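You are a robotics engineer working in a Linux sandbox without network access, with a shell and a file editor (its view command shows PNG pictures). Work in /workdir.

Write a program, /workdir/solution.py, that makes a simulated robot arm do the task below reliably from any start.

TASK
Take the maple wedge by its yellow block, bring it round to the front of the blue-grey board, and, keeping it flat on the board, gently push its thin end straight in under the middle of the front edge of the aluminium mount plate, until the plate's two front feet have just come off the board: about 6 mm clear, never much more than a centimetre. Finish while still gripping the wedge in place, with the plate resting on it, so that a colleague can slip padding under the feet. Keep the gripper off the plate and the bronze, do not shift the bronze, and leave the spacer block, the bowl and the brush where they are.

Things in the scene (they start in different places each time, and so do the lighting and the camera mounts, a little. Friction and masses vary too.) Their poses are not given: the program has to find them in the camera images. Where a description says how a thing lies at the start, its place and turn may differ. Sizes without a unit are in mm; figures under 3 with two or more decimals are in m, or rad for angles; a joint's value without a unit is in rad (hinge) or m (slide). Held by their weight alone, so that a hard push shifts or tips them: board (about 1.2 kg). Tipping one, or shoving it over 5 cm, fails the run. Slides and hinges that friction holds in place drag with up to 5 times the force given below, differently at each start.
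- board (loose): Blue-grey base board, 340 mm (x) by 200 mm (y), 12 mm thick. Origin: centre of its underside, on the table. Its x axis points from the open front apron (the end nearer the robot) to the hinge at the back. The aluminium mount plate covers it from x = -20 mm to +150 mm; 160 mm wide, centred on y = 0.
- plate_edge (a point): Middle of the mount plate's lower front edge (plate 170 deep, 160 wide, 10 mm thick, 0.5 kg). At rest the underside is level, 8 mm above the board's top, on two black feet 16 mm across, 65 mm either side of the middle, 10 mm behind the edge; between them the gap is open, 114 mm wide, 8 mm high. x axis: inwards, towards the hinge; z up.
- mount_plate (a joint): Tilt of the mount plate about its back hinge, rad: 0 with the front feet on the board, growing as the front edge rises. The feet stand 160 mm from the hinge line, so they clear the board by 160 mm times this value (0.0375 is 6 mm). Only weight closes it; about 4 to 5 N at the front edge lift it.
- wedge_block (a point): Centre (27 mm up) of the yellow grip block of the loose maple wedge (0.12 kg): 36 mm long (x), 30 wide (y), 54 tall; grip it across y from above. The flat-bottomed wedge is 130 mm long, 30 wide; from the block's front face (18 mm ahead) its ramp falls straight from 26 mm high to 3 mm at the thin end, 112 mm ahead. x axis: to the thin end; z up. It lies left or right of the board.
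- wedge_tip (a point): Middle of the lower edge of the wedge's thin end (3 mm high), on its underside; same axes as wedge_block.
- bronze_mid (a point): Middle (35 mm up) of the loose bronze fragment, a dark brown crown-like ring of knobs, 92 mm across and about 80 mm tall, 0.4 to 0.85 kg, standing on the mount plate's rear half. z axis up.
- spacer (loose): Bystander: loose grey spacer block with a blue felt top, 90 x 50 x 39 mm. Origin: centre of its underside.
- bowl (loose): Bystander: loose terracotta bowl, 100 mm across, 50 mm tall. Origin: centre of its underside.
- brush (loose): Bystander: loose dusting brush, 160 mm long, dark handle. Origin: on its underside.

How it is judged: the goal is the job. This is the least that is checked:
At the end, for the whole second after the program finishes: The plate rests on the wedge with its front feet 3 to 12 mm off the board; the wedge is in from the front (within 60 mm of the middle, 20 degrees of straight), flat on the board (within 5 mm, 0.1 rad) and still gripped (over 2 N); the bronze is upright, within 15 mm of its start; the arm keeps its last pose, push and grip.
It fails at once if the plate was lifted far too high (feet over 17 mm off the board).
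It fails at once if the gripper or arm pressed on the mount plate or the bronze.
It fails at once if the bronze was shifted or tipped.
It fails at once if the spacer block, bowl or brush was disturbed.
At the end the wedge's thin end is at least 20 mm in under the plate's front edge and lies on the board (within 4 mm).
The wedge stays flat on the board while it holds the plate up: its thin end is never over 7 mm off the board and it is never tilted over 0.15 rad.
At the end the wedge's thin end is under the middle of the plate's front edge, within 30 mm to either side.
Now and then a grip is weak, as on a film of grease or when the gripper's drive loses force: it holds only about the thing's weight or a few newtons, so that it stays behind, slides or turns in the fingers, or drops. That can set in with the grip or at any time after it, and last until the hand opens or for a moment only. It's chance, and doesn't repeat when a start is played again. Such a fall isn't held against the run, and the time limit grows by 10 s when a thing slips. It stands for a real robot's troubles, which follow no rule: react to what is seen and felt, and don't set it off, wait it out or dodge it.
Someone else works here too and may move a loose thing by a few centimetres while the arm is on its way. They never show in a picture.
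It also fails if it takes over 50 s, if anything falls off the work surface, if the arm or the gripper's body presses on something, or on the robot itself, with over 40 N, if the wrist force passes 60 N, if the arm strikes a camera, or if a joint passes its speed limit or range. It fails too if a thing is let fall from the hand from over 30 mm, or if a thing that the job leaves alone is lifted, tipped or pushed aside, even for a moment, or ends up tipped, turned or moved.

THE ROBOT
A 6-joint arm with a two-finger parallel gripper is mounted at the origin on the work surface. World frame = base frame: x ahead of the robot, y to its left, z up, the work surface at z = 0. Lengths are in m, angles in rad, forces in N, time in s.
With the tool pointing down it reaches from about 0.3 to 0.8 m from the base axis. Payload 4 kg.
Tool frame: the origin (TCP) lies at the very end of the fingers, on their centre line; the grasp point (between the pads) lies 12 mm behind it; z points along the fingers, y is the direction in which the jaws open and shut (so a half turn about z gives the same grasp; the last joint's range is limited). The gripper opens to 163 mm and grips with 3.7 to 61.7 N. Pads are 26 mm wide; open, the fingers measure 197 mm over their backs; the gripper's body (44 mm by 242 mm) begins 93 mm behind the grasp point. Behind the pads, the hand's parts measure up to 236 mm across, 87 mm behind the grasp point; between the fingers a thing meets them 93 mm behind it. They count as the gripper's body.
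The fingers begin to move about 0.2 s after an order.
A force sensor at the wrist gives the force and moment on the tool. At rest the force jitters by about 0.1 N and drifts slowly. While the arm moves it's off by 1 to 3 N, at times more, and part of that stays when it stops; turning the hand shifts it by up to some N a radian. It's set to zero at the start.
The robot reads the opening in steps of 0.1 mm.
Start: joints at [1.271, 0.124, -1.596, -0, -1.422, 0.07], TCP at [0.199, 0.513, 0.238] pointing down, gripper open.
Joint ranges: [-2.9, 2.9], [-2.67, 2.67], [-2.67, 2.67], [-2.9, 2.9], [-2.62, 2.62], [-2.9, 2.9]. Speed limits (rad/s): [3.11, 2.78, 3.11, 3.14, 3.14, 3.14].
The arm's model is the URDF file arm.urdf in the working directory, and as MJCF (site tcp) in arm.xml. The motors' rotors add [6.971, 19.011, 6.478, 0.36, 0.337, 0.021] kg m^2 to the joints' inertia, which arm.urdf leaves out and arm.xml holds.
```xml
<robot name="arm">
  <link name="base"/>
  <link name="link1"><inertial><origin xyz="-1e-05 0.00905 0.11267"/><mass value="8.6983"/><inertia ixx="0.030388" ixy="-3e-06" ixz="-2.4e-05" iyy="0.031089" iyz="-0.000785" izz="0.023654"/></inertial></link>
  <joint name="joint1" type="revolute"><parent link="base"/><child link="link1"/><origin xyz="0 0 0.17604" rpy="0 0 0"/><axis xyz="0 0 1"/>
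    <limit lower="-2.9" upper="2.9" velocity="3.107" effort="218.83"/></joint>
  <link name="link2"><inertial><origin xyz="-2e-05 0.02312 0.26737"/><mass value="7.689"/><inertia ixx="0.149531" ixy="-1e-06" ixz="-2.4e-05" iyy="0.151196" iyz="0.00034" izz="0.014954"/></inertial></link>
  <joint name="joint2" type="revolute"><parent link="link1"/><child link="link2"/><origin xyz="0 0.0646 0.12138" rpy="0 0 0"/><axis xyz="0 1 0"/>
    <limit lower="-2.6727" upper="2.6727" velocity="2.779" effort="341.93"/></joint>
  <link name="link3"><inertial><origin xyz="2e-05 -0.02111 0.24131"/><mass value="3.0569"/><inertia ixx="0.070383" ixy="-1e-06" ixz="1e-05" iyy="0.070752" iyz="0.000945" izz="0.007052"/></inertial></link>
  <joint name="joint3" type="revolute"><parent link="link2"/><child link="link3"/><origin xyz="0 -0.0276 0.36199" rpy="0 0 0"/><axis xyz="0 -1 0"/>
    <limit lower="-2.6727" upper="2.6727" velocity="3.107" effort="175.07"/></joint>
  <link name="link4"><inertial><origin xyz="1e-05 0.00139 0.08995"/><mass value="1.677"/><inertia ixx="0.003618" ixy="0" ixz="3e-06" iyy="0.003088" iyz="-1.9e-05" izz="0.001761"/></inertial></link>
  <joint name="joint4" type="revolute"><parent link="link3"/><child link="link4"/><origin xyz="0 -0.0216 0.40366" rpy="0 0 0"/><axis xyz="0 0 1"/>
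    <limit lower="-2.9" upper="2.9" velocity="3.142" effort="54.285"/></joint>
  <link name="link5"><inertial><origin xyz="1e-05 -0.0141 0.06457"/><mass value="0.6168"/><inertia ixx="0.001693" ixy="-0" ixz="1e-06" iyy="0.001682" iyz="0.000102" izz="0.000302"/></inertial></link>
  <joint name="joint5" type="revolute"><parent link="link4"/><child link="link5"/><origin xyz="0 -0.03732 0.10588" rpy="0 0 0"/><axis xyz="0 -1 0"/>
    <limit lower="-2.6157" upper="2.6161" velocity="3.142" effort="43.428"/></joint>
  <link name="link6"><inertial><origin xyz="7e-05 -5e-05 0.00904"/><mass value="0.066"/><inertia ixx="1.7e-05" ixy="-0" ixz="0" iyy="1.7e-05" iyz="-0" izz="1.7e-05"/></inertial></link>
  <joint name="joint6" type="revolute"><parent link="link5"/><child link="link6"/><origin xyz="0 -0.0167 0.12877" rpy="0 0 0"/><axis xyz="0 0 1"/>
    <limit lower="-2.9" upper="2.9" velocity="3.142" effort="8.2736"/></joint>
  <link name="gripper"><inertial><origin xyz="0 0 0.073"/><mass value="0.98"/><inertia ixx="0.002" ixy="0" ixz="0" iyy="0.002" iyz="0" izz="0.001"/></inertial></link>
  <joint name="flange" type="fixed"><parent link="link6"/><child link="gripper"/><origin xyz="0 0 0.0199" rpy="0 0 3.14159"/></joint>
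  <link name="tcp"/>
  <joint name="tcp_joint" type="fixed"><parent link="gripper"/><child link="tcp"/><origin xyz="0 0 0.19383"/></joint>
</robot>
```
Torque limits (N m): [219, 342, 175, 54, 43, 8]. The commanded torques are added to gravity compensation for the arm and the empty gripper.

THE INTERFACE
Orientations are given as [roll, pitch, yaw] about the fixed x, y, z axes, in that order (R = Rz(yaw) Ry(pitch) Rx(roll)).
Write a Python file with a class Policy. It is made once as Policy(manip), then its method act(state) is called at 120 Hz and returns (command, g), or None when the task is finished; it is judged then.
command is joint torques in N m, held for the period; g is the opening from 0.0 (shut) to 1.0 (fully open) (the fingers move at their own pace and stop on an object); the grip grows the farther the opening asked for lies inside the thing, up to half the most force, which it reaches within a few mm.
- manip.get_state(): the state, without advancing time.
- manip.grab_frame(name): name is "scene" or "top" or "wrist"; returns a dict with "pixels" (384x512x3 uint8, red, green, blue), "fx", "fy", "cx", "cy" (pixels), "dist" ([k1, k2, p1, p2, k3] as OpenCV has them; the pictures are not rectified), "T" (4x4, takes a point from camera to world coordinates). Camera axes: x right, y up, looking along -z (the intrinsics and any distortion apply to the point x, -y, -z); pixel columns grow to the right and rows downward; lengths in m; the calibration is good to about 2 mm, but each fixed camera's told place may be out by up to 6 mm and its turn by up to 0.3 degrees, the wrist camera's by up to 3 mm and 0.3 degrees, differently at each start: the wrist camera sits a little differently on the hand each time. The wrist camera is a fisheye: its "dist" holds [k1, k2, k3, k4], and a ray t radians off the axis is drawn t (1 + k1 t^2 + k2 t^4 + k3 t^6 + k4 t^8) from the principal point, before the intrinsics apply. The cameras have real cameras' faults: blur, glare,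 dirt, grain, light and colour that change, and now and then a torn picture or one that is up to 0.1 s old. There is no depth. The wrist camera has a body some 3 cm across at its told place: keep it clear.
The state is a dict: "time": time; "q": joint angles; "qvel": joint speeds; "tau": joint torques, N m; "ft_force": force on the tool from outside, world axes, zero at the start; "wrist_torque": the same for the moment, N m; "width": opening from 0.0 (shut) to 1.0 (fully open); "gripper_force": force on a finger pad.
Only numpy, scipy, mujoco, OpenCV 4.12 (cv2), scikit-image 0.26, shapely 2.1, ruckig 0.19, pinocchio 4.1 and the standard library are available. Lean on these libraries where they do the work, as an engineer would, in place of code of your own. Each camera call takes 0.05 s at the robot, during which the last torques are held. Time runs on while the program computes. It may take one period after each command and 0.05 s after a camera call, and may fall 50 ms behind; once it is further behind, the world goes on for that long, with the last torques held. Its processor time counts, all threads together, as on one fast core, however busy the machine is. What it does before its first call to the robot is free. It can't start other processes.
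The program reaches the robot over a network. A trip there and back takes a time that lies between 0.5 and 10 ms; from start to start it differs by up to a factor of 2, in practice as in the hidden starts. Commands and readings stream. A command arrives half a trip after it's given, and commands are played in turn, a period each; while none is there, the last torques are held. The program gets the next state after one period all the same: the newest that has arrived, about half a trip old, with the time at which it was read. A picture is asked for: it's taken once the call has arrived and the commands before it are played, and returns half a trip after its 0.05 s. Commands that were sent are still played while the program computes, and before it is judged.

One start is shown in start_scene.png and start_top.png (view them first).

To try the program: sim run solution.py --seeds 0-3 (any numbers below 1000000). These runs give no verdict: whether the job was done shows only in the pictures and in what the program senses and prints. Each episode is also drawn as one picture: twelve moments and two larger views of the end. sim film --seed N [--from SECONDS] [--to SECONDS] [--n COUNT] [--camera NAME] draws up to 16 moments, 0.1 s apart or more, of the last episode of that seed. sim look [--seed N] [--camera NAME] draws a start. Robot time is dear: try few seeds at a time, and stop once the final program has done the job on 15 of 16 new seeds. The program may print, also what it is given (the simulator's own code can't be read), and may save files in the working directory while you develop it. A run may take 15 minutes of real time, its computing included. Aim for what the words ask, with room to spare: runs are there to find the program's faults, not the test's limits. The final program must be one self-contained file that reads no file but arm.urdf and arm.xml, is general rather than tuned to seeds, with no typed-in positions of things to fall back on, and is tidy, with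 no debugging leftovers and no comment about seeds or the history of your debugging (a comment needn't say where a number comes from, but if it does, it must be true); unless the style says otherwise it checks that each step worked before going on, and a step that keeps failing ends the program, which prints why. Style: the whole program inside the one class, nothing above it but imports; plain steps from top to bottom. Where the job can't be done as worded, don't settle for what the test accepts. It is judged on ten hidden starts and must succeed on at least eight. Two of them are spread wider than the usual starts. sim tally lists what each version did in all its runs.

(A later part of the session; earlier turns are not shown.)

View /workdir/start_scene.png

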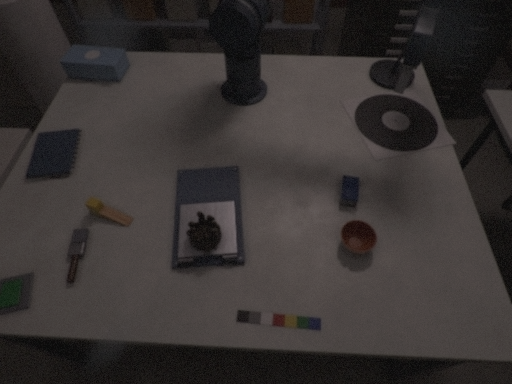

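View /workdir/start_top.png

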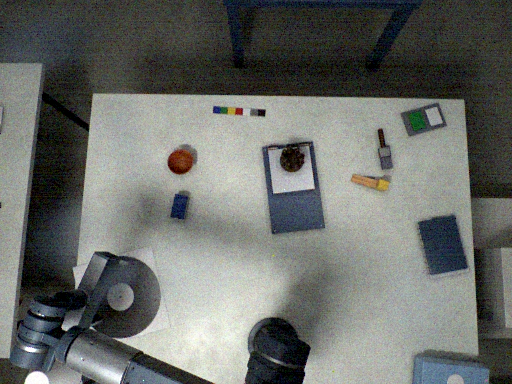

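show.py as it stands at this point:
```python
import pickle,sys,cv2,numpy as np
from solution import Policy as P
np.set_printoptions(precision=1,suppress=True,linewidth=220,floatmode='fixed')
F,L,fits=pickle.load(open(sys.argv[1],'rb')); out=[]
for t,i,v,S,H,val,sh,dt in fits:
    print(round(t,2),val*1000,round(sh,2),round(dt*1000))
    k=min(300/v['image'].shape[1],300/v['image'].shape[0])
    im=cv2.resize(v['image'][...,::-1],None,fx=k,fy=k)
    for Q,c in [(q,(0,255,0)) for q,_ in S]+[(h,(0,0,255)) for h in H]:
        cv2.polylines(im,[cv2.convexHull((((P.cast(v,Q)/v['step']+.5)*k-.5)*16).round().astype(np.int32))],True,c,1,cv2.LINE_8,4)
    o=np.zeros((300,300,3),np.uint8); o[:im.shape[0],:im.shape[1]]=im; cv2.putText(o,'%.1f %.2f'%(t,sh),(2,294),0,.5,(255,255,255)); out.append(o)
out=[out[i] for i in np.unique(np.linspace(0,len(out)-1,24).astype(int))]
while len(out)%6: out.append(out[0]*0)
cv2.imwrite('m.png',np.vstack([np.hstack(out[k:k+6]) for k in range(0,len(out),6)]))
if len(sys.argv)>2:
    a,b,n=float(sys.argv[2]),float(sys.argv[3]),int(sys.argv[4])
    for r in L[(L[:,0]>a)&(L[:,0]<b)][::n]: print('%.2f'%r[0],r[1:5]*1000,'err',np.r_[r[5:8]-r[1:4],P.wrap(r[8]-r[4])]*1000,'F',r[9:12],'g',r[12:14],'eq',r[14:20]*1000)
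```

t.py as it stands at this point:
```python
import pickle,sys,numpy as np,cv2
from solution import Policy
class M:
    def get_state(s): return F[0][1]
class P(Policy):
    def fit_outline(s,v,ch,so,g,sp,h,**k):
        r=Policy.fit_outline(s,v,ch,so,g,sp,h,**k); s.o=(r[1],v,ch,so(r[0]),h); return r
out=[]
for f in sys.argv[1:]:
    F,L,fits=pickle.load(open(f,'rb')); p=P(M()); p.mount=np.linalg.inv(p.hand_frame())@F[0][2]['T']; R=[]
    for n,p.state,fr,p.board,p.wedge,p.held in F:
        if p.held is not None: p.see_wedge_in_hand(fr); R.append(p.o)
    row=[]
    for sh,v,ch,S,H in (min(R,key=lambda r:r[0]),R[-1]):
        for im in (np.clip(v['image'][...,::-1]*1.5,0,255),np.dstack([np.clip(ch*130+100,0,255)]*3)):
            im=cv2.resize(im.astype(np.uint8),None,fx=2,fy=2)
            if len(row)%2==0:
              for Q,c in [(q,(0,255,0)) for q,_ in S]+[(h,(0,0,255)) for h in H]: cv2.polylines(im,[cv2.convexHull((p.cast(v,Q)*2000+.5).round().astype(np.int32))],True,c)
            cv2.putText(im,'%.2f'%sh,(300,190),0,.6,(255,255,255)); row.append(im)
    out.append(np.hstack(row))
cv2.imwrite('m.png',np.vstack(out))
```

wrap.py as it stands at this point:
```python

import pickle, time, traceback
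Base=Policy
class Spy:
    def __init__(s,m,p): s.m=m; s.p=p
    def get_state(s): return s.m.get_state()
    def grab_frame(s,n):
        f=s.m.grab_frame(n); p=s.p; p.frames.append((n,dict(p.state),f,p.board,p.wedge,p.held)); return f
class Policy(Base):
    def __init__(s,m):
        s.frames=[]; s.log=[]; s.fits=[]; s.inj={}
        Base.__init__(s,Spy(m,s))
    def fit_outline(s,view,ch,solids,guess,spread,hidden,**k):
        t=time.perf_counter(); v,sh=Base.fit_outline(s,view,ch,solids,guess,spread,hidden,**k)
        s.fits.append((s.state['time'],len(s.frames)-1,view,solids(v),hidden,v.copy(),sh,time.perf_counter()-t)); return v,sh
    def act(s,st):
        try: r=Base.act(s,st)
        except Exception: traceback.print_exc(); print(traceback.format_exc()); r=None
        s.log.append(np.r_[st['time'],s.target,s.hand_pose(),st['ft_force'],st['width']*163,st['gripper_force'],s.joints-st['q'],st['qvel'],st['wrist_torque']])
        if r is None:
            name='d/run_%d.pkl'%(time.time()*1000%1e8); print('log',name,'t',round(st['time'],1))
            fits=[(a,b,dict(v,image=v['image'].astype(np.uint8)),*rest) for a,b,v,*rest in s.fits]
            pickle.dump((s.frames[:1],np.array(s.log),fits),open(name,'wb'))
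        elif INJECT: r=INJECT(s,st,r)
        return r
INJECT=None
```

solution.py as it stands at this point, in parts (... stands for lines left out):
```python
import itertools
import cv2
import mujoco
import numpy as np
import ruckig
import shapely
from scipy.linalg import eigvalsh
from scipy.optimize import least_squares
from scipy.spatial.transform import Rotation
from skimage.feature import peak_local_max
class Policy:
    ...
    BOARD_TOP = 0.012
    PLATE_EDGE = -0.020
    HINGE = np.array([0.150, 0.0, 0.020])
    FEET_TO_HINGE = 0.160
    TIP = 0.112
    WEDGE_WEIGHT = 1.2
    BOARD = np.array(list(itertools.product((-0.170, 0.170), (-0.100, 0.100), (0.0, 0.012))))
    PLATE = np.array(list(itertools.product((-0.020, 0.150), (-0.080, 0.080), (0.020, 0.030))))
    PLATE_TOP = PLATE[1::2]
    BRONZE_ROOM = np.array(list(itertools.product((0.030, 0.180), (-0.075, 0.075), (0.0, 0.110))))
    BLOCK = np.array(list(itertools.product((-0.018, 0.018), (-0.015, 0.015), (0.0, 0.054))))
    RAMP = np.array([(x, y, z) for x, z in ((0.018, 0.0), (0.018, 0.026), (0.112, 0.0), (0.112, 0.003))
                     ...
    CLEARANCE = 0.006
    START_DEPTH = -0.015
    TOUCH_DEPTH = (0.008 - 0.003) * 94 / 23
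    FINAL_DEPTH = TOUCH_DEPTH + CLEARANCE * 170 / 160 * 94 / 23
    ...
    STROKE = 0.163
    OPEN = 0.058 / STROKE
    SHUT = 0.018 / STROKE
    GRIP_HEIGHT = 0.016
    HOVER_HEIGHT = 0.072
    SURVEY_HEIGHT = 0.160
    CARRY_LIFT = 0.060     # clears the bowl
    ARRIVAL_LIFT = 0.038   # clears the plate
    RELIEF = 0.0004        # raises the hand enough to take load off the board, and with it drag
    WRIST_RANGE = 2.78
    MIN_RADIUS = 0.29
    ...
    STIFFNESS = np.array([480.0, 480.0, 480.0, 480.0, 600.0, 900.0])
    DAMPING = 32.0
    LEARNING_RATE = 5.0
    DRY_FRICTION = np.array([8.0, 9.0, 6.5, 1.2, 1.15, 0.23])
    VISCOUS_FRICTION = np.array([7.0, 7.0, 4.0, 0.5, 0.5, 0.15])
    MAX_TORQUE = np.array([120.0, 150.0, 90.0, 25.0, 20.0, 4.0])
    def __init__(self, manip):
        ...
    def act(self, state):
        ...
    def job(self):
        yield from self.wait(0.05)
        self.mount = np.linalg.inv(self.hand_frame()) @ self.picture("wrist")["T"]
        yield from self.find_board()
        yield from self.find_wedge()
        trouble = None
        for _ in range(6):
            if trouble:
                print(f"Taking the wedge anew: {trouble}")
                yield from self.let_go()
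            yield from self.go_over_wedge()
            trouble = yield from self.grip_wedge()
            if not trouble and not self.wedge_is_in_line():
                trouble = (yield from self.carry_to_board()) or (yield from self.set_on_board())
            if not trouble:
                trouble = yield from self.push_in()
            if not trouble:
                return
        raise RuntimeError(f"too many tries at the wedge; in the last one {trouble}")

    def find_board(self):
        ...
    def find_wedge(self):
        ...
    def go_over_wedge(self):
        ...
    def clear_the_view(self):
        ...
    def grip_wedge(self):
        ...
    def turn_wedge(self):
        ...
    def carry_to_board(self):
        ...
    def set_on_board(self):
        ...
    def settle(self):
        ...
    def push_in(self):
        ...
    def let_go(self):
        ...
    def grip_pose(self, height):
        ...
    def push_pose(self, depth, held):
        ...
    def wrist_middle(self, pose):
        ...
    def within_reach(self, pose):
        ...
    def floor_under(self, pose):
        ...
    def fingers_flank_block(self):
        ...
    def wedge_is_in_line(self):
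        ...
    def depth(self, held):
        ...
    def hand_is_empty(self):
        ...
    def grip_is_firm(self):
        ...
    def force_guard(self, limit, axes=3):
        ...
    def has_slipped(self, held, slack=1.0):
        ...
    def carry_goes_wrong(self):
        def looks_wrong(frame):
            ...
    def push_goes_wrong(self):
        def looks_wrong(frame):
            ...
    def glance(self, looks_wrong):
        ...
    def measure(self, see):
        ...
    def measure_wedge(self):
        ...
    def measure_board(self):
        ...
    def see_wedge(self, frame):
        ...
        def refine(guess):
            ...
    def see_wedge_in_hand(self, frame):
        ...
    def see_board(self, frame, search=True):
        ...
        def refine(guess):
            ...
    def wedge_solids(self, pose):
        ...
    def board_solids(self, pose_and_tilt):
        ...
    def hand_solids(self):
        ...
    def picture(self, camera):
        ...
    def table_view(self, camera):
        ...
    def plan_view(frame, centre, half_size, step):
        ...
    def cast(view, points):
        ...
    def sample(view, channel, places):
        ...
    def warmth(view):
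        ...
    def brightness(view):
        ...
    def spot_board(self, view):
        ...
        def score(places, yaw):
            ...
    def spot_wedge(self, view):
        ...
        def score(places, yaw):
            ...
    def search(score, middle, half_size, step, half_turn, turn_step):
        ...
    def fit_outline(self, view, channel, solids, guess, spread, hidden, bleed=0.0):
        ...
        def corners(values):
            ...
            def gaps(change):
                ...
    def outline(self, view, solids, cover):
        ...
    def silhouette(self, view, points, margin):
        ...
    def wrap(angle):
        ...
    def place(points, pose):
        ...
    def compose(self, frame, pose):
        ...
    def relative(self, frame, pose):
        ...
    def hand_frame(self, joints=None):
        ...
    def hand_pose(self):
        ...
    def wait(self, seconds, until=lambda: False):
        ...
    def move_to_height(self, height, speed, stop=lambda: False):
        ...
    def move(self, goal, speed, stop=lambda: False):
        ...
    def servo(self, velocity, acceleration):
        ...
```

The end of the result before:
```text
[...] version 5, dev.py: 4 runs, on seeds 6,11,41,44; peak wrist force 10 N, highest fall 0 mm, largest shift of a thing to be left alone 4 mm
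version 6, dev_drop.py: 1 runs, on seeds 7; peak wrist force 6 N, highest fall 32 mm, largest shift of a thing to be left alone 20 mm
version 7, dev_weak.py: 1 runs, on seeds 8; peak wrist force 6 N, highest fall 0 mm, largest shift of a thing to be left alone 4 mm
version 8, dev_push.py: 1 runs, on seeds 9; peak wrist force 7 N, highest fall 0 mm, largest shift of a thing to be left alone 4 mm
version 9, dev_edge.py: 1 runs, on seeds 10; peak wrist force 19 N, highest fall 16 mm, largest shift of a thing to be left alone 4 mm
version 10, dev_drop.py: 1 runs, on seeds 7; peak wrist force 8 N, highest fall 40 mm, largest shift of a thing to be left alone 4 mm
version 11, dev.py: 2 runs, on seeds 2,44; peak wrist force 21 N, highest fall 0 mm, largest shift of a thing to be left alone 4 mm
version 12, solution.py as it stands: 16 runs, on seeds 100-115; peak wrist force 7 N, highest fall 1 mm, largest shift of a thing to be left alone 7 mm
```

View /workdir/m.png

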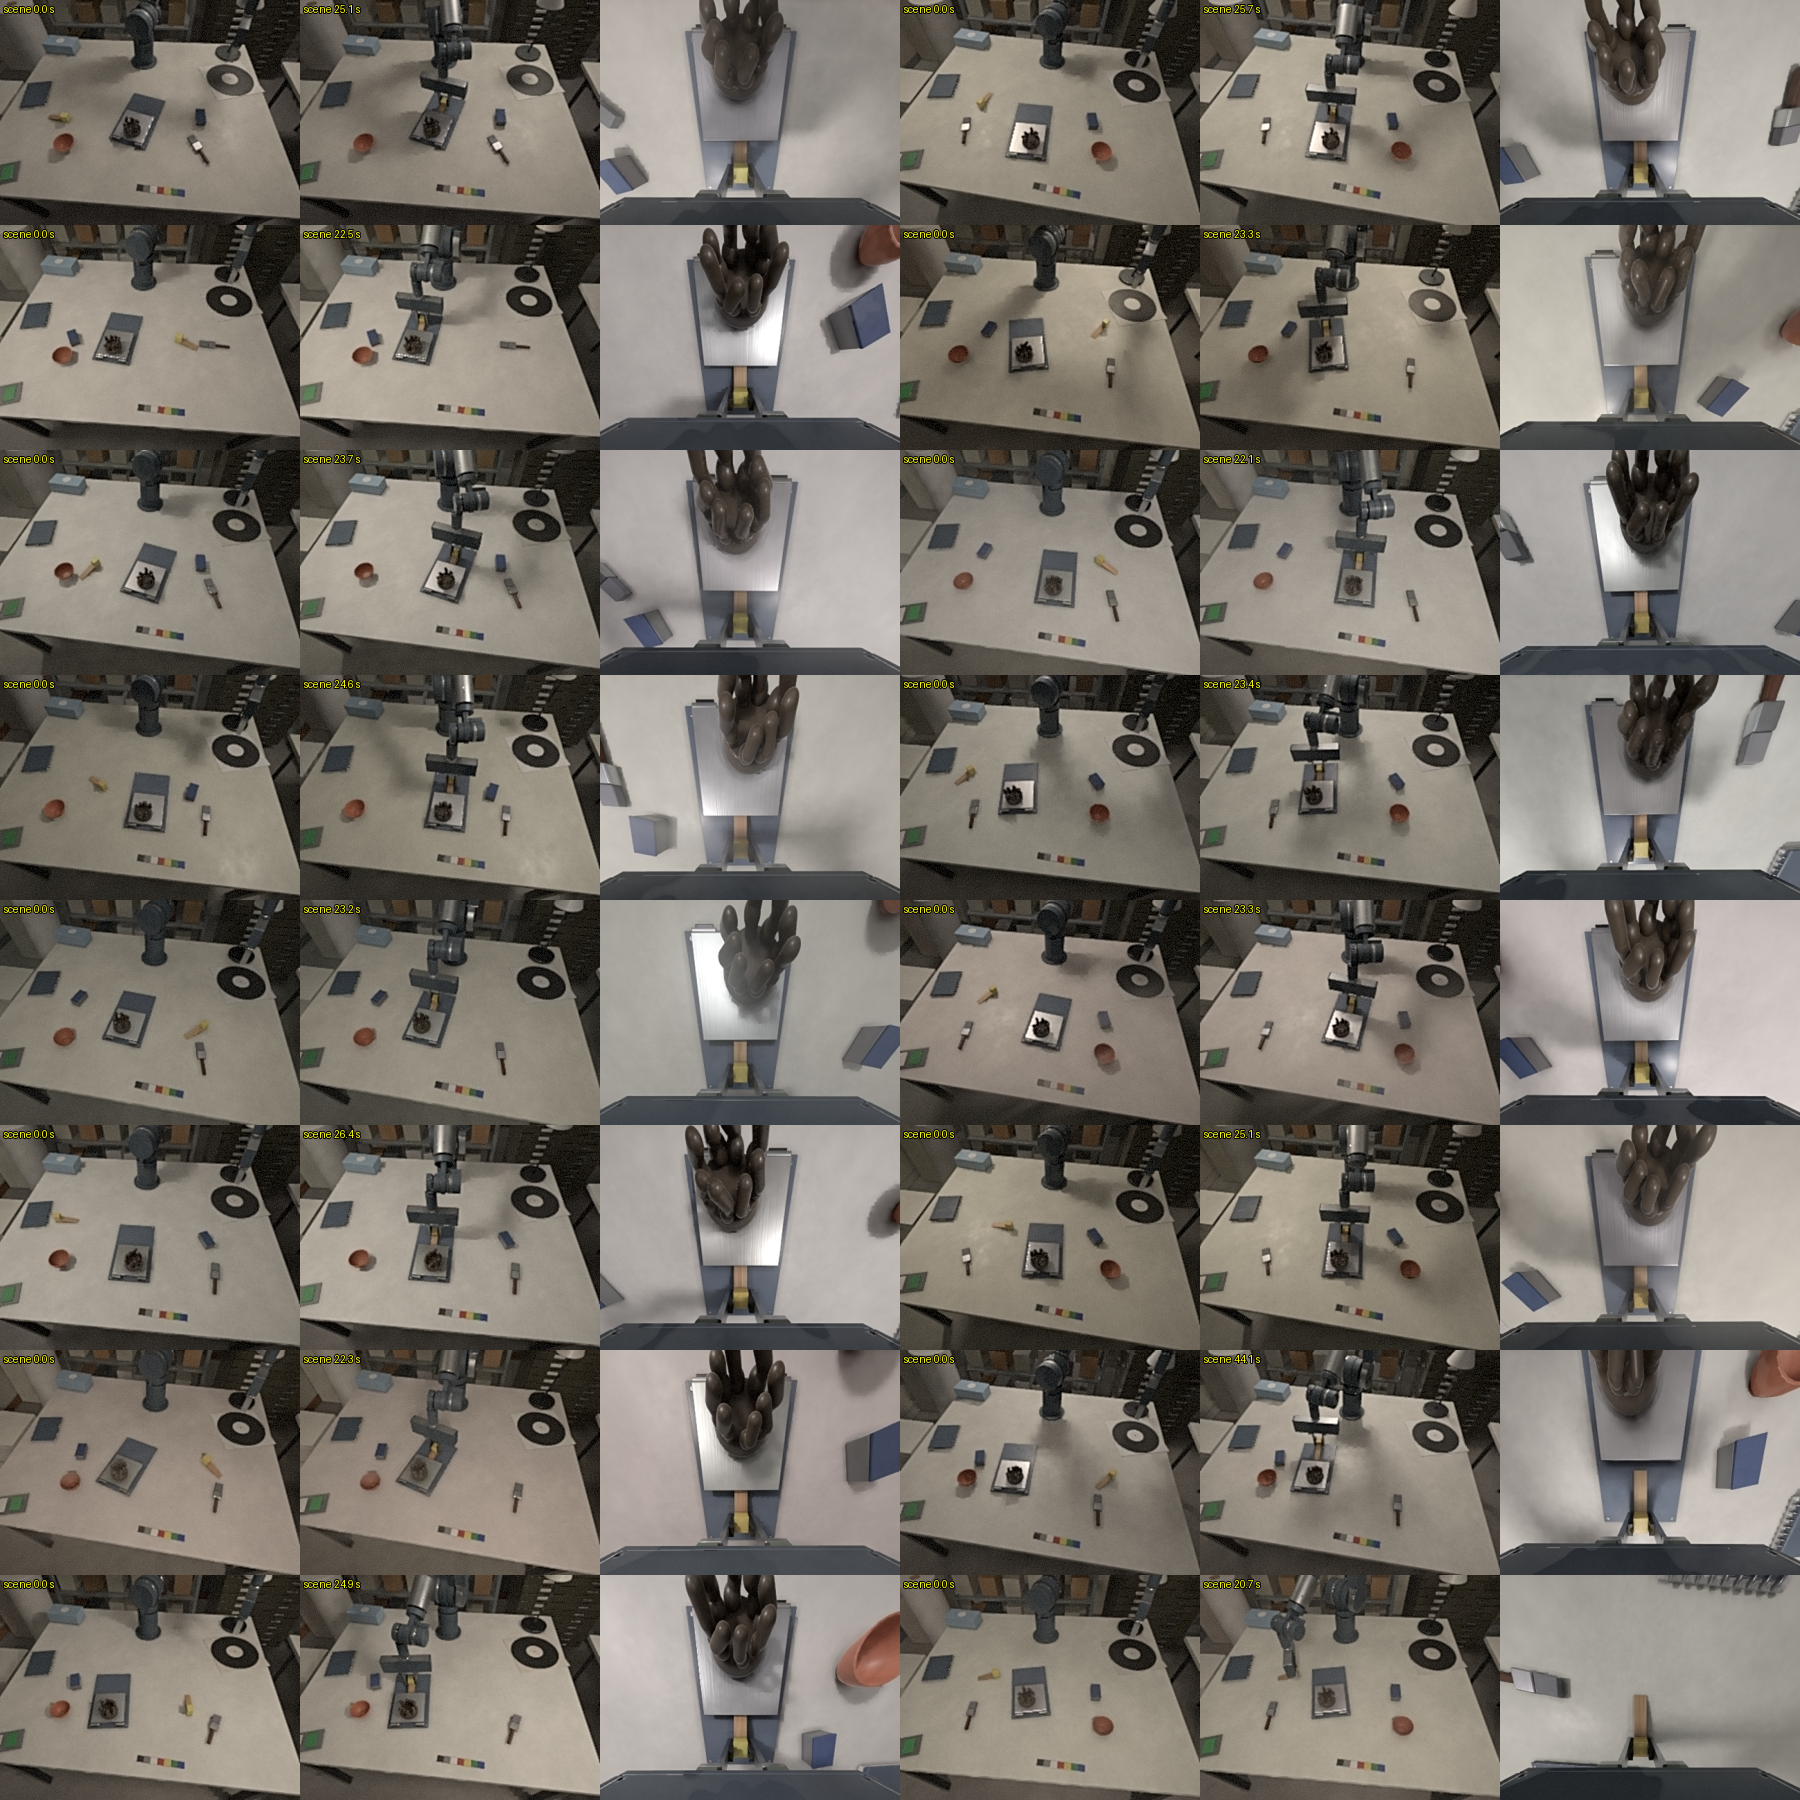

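```bash
cd /workdir; sed -i 's/pickle.dump((s.frames\[:1\],/pickle.dump((s.frames[:1]+s.frames[1:][-60:],/' wrap.py; cat solution.py wrap.py | sed 's/for _ in range(6):/for _ in range(1):/' > dev.py; sim run dev.py --seeds 113,115 | tee o.txt; for f in $(grep -o 'd/run.*pkl' o.txt); do python show.py $f | tail -n 22; done; python t.py $(grep -o 'd/run.*pkl' o.txt)
```

View /workdir/m.png

```text
seed 113: ran (8.48 s, 0.11 s of it while the program computed)
  peaks (forces smoothed over 0.04 s; joint_speed as a share of its limit): {'wrist_N': 1.47, 'joint_speed': 0.31}
  printed:
    Stopped: too many tries at the wedge; in the last one the grip is weak or empty
    log d/run_17661087.pkl t 7.2
seed 115: ran (9.61 s, 0.09 s of it while the program computed)
  peaks (forces smoothed over 0.04 s; joint_speed as a share of its limit): {'wrist_N': 1.45, 'joint_speed': 0.4}
  printed:
    Stopped: too many tries at the wedge; in the last one it does not lie straight in the fingers
    log d/run_17662377.pkl t 8.3
seed 113 drawn, picture: /workdir/pics/film_36_113.png
seed 115 drawn, picture: /workdir/pics/film_36_115.png
2 run
2.62 [ 503.9  397.3   -3.2 -729.5] 0.98 35
2.72 [ 503.9  397.4   -3.1 -728.6] 0.98 21
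3.62 [ 504.3  397.7   -3.1 -727.0] 0.98 15
3.71 [ 504.4  397.7   -2.9 -728.0] 0.98 13
6.2 [ 504.5  398.1   -2.8 -727.4] 0.98 14
6.29 [ 504.4  398.1   -2.7 -726.3] 0.98 12
3.1 [  398.8  -253.6    -3.9 -1310.8] 0.98 18
3.19 [  398.8  -253.5    -4.0 -1311.3] 0.98 19
4.11 [  398.9  -253.2    -5.4 -1312.4] 0.98 19
4.2 [  398.9  -253.2    -5.5 -1313.2] 0.98 21
6.68 [  398.6  -252.9    -6.0 -1309.7] 0.93 12
6.78 [  398.6  -253.0    -5.9 -1309.0] 0.93 14
7.89 [ -0.3  -0.2 -17.6   1.7] 0.44 12
7.98 [ -0.2  -0.2 -17.6   1.8] 0.44 16
8.07 [ -0.2  -0.3 -17.6   2.4] 0.44 11
8.18 [ -0.2  -0.2 -17.6   1.5] 0.44 13
8.27 [ -0.3  -0.2 -17.6   1.4] 0.44 12
Traceback (most recent call last):
  File "/workdir/t.py", line 14, in <module>
    for sh,v,ch,S,H in (min(R,key=lambda r:r[0]),R[-1]):
                        ~~~^^^^^^^^^^^^^^^^^^^^^
ValueError: min() iterable argument is empty
```

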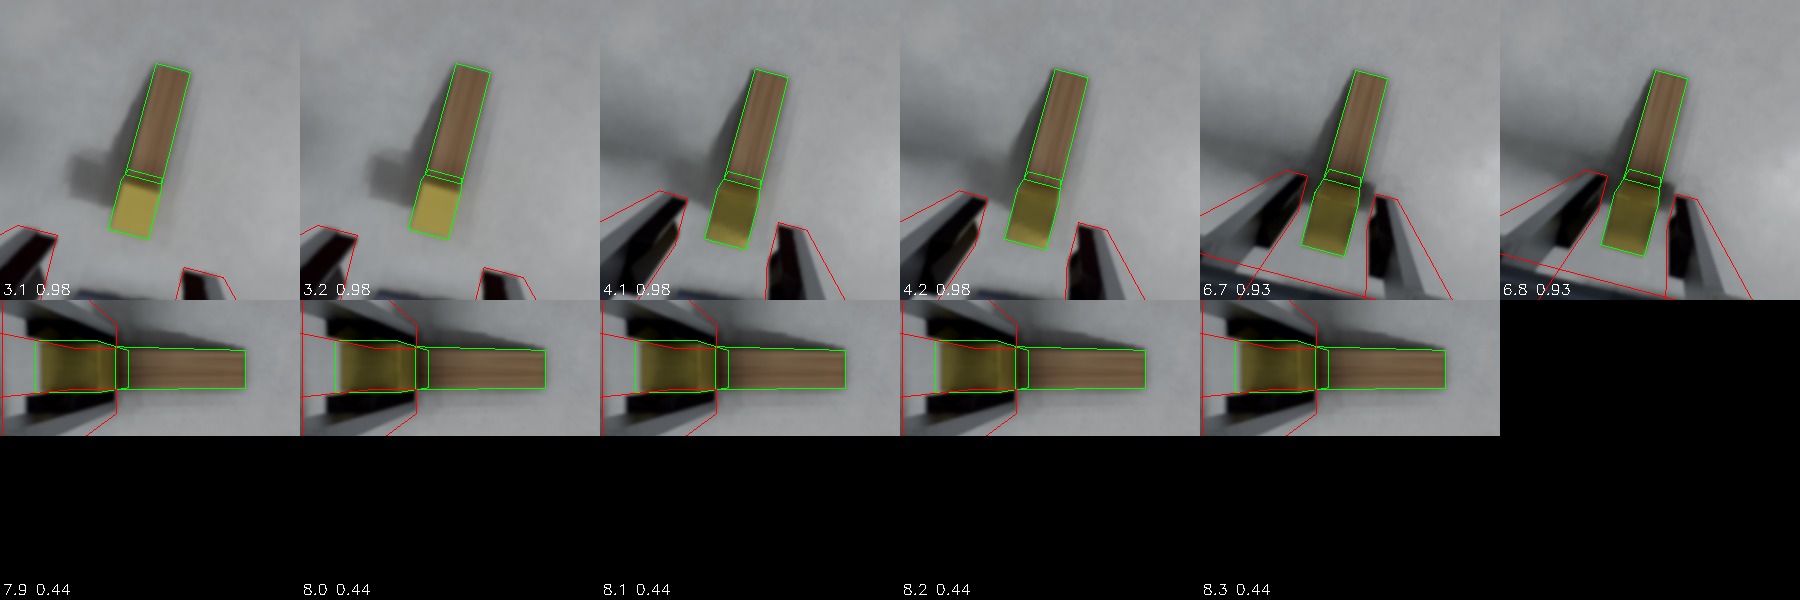

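```bash
cd /workdir; cat solution.py wrap.py | sed 's/for _ in range(6):/for _ in range(2):/' > dev.py; sim run dev.py --seeds 113 | tee o.txt; for f in $(grep -o 'd/run.*pkl' o.txt); do python show.py $f | tail -n 52; done; cp m.png m2.png; python t.py $(grep -o 'd/run.*pkl' o.txt)
```

View /workdir/m2.png

View /workdir/m.png

```text
seed 113: ran (25.44 s, 0.12 s of it while the program computed)
  peaks (forces smoothed over 0.04 s; joint_speed as a share of its limit): {'wrist_N': 22.13, 'joint_speed': 0.57}
  printed:
    Taking the wedge anew: it slipped or met something on the way
    Stopped: too many tries at the wedge; in the last one it may have been picked up askew after its slip
    log d/run_17704119.pkl t 24.1
seed 113 drawn, picture: /workdir/pics/film_37_113.png
1 run
3.72 [ 504.3  397.7   -3.0 -727.4] 0.98 13
6.21 [ 504.5  398.0   -2.6 -726.7] 0.98 12
6.3 [ 504.5  398.0   -2.7 -727.0] 0.98 12
7.4 [  0.9  -0.2 -17.7  -5.7] 0.98 13
7.49 [  0.9  -0.2 -17.7  -4.8] 0.98 12
7.59 [  0.4  -0.1 -18.6  -6.5] 0.98 10
7.84 [  0.2  -0.3 -19.5  -4.6] 0.98 15
8.09 [  2.2  -0.2 -18.5  -2.7] 0.51 17
8.34 [  2.0  -0.4 -18.4  -1.3] 0.51 14
8.59 [  1.9  -0.4 -18.4  -1.2] 0.51 14
8.84 [  1.8  -0.3 -18.5  -2.1] 0.51 16
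9.1 [  1.9  -0.2 -18.5  -4.4] 0.49 17
9.16 [  1.9  -0.3 -18.5  -1.8] 0.51 11
9.35 [  1.8  -0.3 -18.5  -2.2] 0.51 11
9.6 [  1.9  -0.3 -18.5  -2.3] 0.51 11
9.85 [  1.8  -0.3 -18.5  -1.9] 0.49 12
9.91 [  1.8  -0.2 -18.5  -3.7] 0.49 11
13.9 [ 416.4  207.4   -2.6 -732.1] 0.98 18
14.0 [ 416.2  207.5   -2.9 -731.4] 0.98 20
15.22 [  0.9  -0.4 -17.5   2.4] 0.97 16
15.32 [  0.8  -0.3 -17.5   1.5] 0.97 11
15.43 [  0.5  -0.3 -18.4   2.0] 0.97 20
15.68 [  0.5  -0.2 -18.2   2.4] 0.97 11
15.93 [  0.1  -0.2 -18.8   1.0] 0.97 18
16.18 [  0.0  -0.2 -18.7   0.5] 0.97 11
16.43 [ -0.0  -0.3 -18.8   1.5] 0.97 11
16.68 [ -0.0  -0.3 -18.6   1.6] 0.97 16
16.93 [  0.2  -0.6 -18.3   5.1] 0.97 19
17.18 [  0.1  -0.5 -18.3   4.8] 0.97 16
17.43 [ -0.0  -0.4 -18.4   3.8] 0.97 15
17.67 [ -0.1  -0.4 -18.5   3.4] 0.97 16
17.92 [ -0.1  -0.3 -18.4   3.3] 0.98 15
18.17 [ -0.3  -0.2 -17.9   4.2] 0.98 14
18.42 [ -0.5  -0.1 -17.6   1.6] 0.98 15
18.67 [ -0.5  -0.2 -17.6   2.8] 0.98 18
18.92 [ -0.6  -0.2 -17.0   4.0] 0.98 19
19.17 [ -0.6  -0.2 -16.4   3.2] 0.98 13
19.42 [ -0.7  -0.2 -16.3   2.0] 0.98 18
19.67 [ -0.2  -0.7 -16.7   2.4] 0.63 20
19.92 [  1.1   0.4 -16.9  -5.6] 0.54 12
20.17 [  1.3   0.1 -17.2  -2.4] 0.59 13
20.42 [  0.9   0.1 -17.6  -2.9] 0.68 16
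20.71 [ 520.0 -131.1   -2.5   68.2   23.1] 0.89 26
20.8 [ 520.0 -131.1   -2.5   68.0   23.9] 0.89 22
21.04 [  0.9  -0.1 -17.4   0.7] 0.68 12
21.13 [  1.3  -0.1 -17.1   0.9] 0.68 15
21.71 [  0.8  -0.2 -17.5   1.7] 0.73 13
21.96 [  0.8   0.1 -17.6  -1.7] 0.73 13
22.21 [  0.8   0.1 -17.7  -1.5] 0.68 19
22.47 [  0.6  -0.3 -17.9   3.2] 0.68 16
22.72 [  0.6  -0.3 -18.1   2.0] 0.73 13
22.97 [  0.6  -0.4 -18.1   4.4] 0.67 11
```

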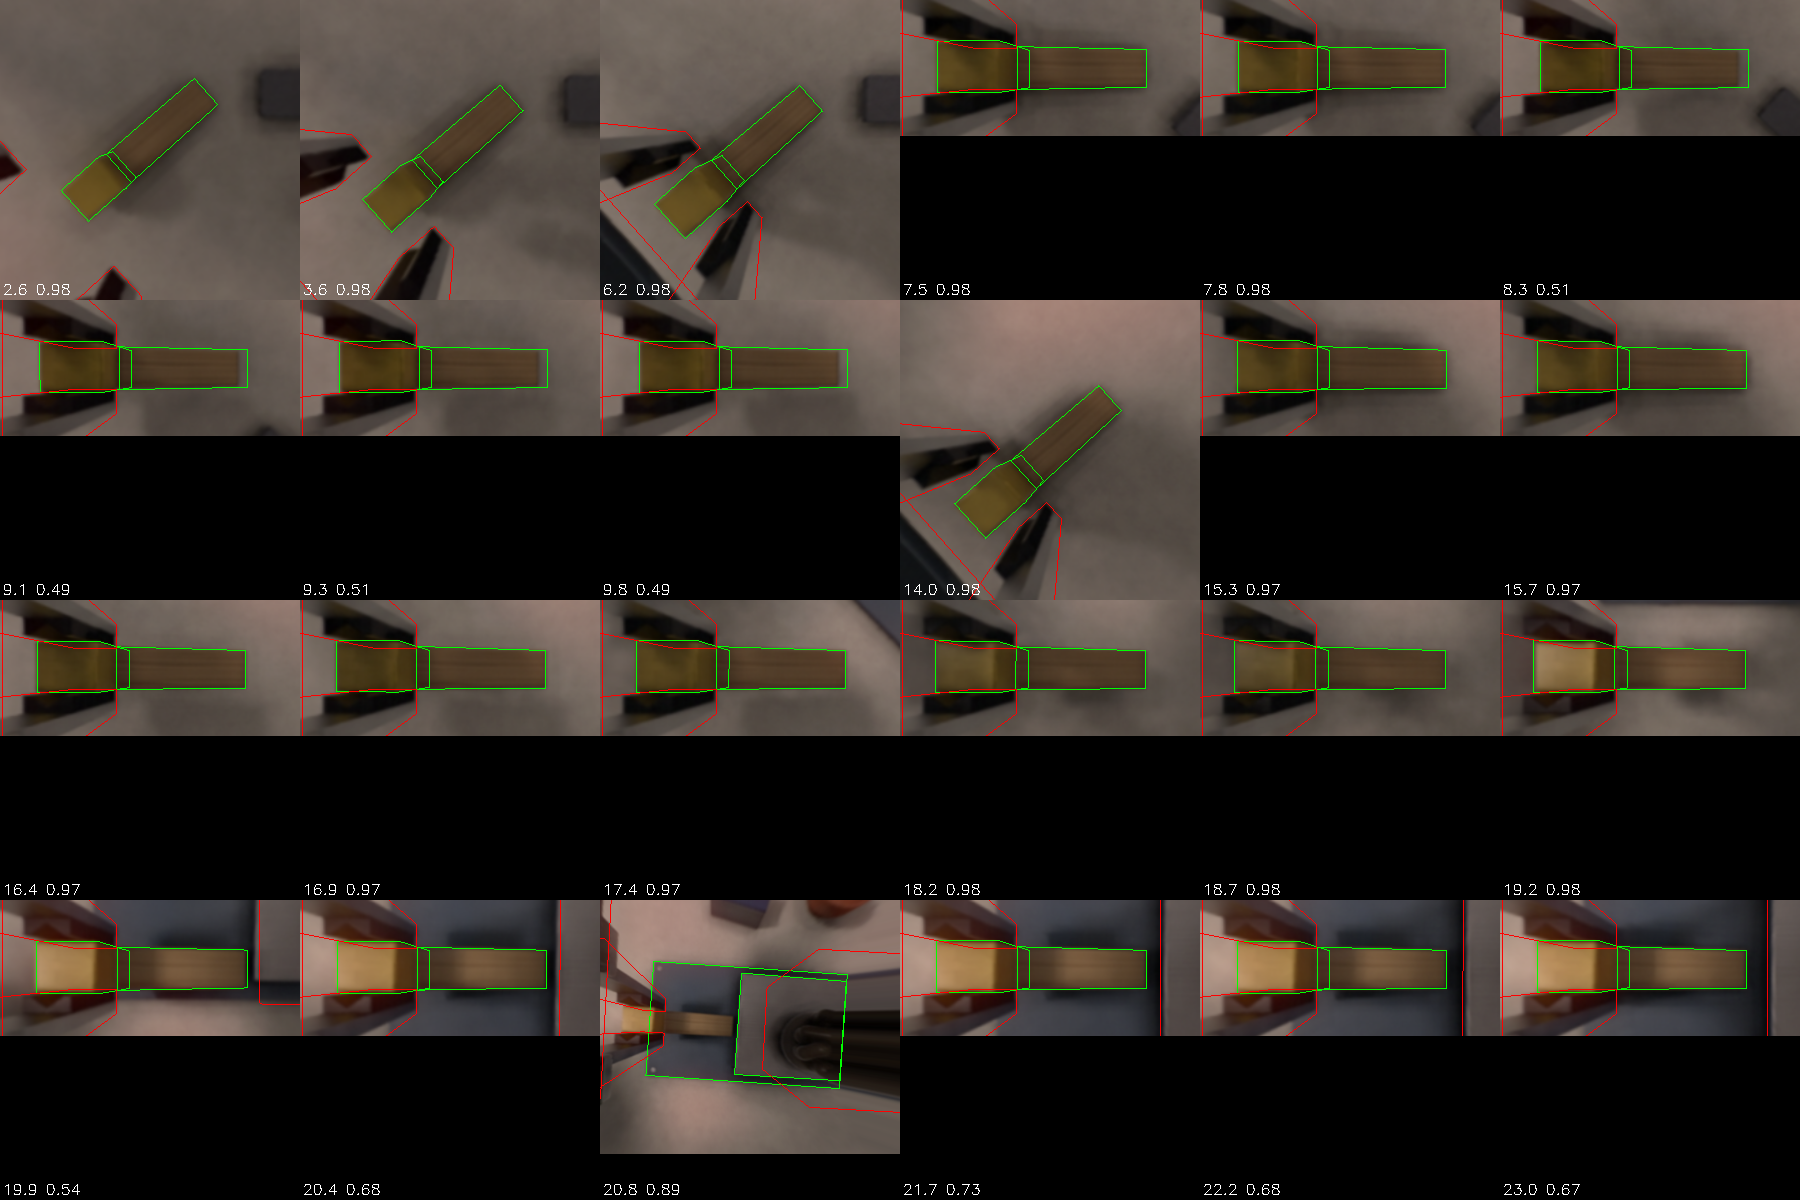

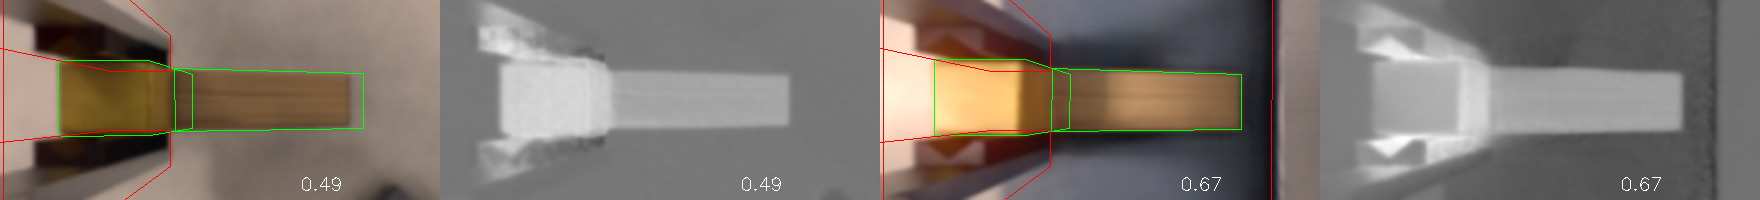

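```bash
cd /workdir; sim tally | tail -n 2; for s in $(seq 100 112) 114; do p=$(sim film --seed $s --n 2 --camera top | grep -o '/workdir/pics/[^ ]*png'); cp $p d/se_$s.png; done; python -c "
import cv2;print(cv2.imread('d/se_100.png').shape)"
```

View /workdir/d/se_102.png

```text
version 13, dev.py: 2 runs, on seeds 113,115; peak wrist force 2 N, highest fall 0 mm, largest shift of a thing to be left alone 0 mm
version 14, dev.py: 1 runs, on seeds 113; peak wrist force 22 N, highest fall 0 mm, largest shift of a thing to be left alone 0 mm
(450, 1200, 3)
```

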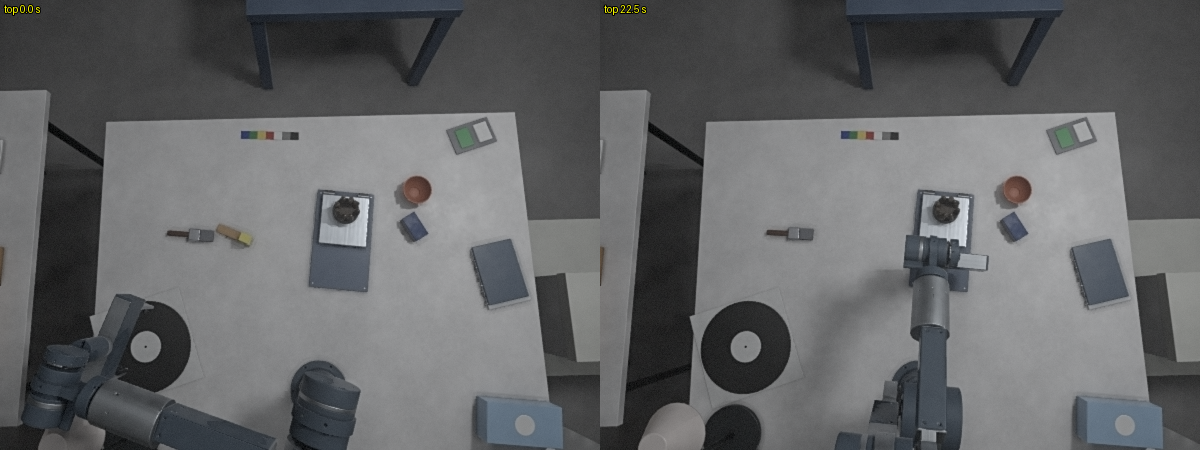

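```bash
cd /workdir; p=$(sim film --seed 102 --from 0 --to 11 --n 12 --camera top | grep -o '/workdir/pics/[^ ]*png'); python - <<E
import cv2,numpy as np
I=cv2.imread('$p'); print(I.shape)
c=4 if I.shape[0]<800 else 3; w=I.shape[1]//c; h=w*3//4
T=[I[r*h:(r+1)*h,k*w:(k+1)*w] for r in range(12//c) for k in range(c)]
T=[cv2.resize(cv2.resize(t,(600,450),interpolation=cv2.INTER_CUBIC)[200:280,150:270],(360,240),interpolation=cv2.INTER_CUBIC) for t in T]
for i,t in enumerate(T): cv2.line(t,(0,126),(200,126),(0,0,255)); cv2.putText(t,'%d s'%i,(2,15),0,.5,(0,255,255))
cv2.imwrite('m.png',np.vstack([np.hstack(T[k:k+4]) for k in range(0,12,4)]))
o=[]
for s in list(range(100,113))+[114]:
    I=cv2.imread(f'd/se_{s}.png').astype(int); d=np.clip(128+2*(I[:,600:]-I[:,:600]),0,255).astype(np.uint8)[110:340,120:540].copy(); cv2.putText(d,str(s),(2,15),0,.5,(0,255,255)); o.append(d)
o+=[o[0]*0]*2
cv2.imwrite('m2.png',np.vstack([np.hstack(o[k:k+4]) for k in range(0,16,4)]))
E
```

View /workdir/m.png

View /workdir/m2.png

```text
(675, 1200, 3)
```

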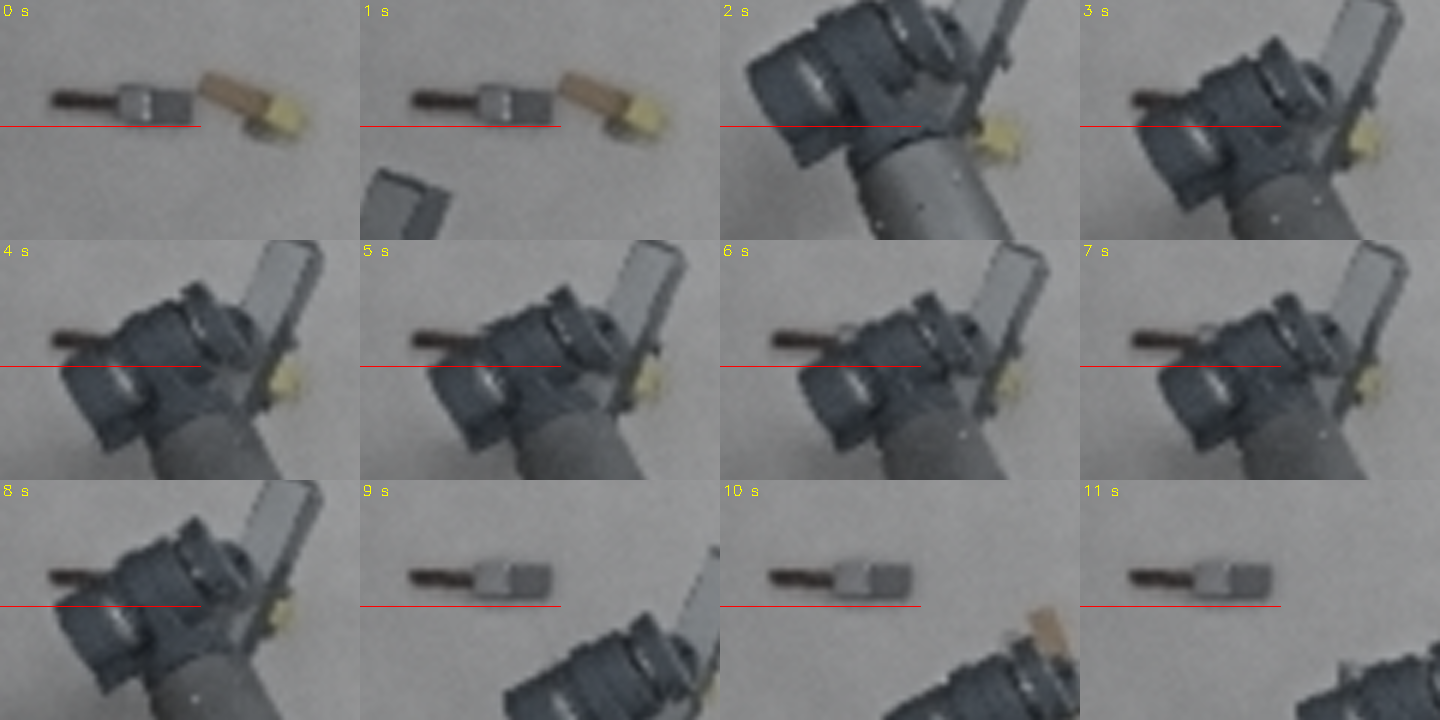

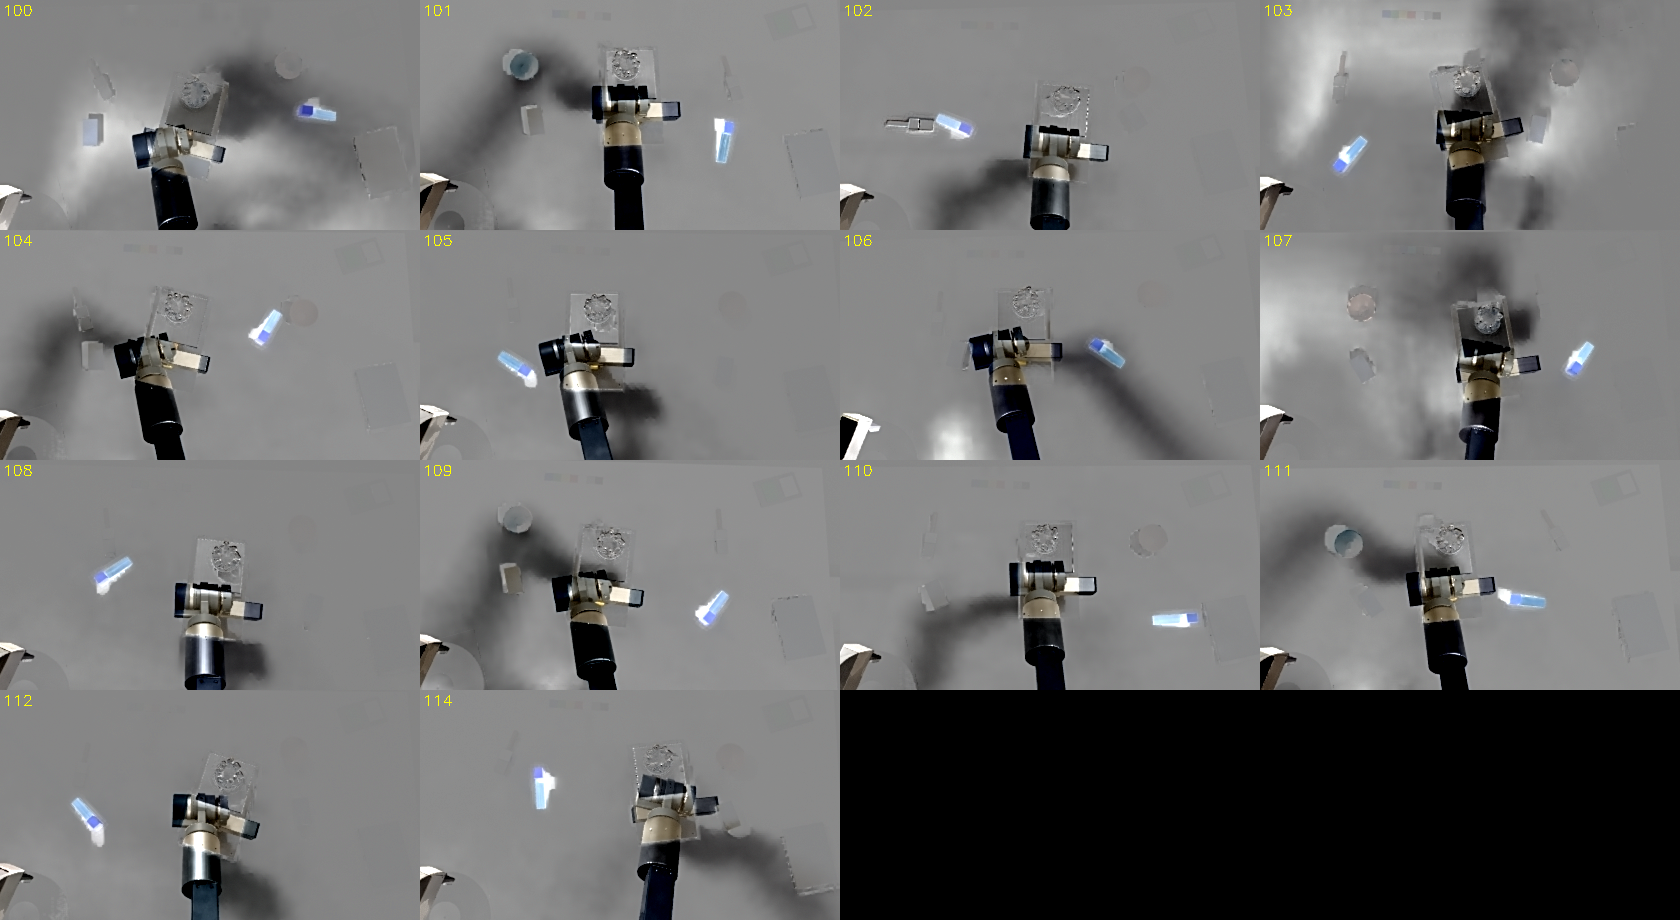

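```bash
cd /workdir; p=$(sim film --seed 102 --from 6.9 --to 7.8 --n 4 --camera wrist | grep -o '/workdir/pics/[^ ]*png'); cp $p m.png
```

View /workdir/m.png

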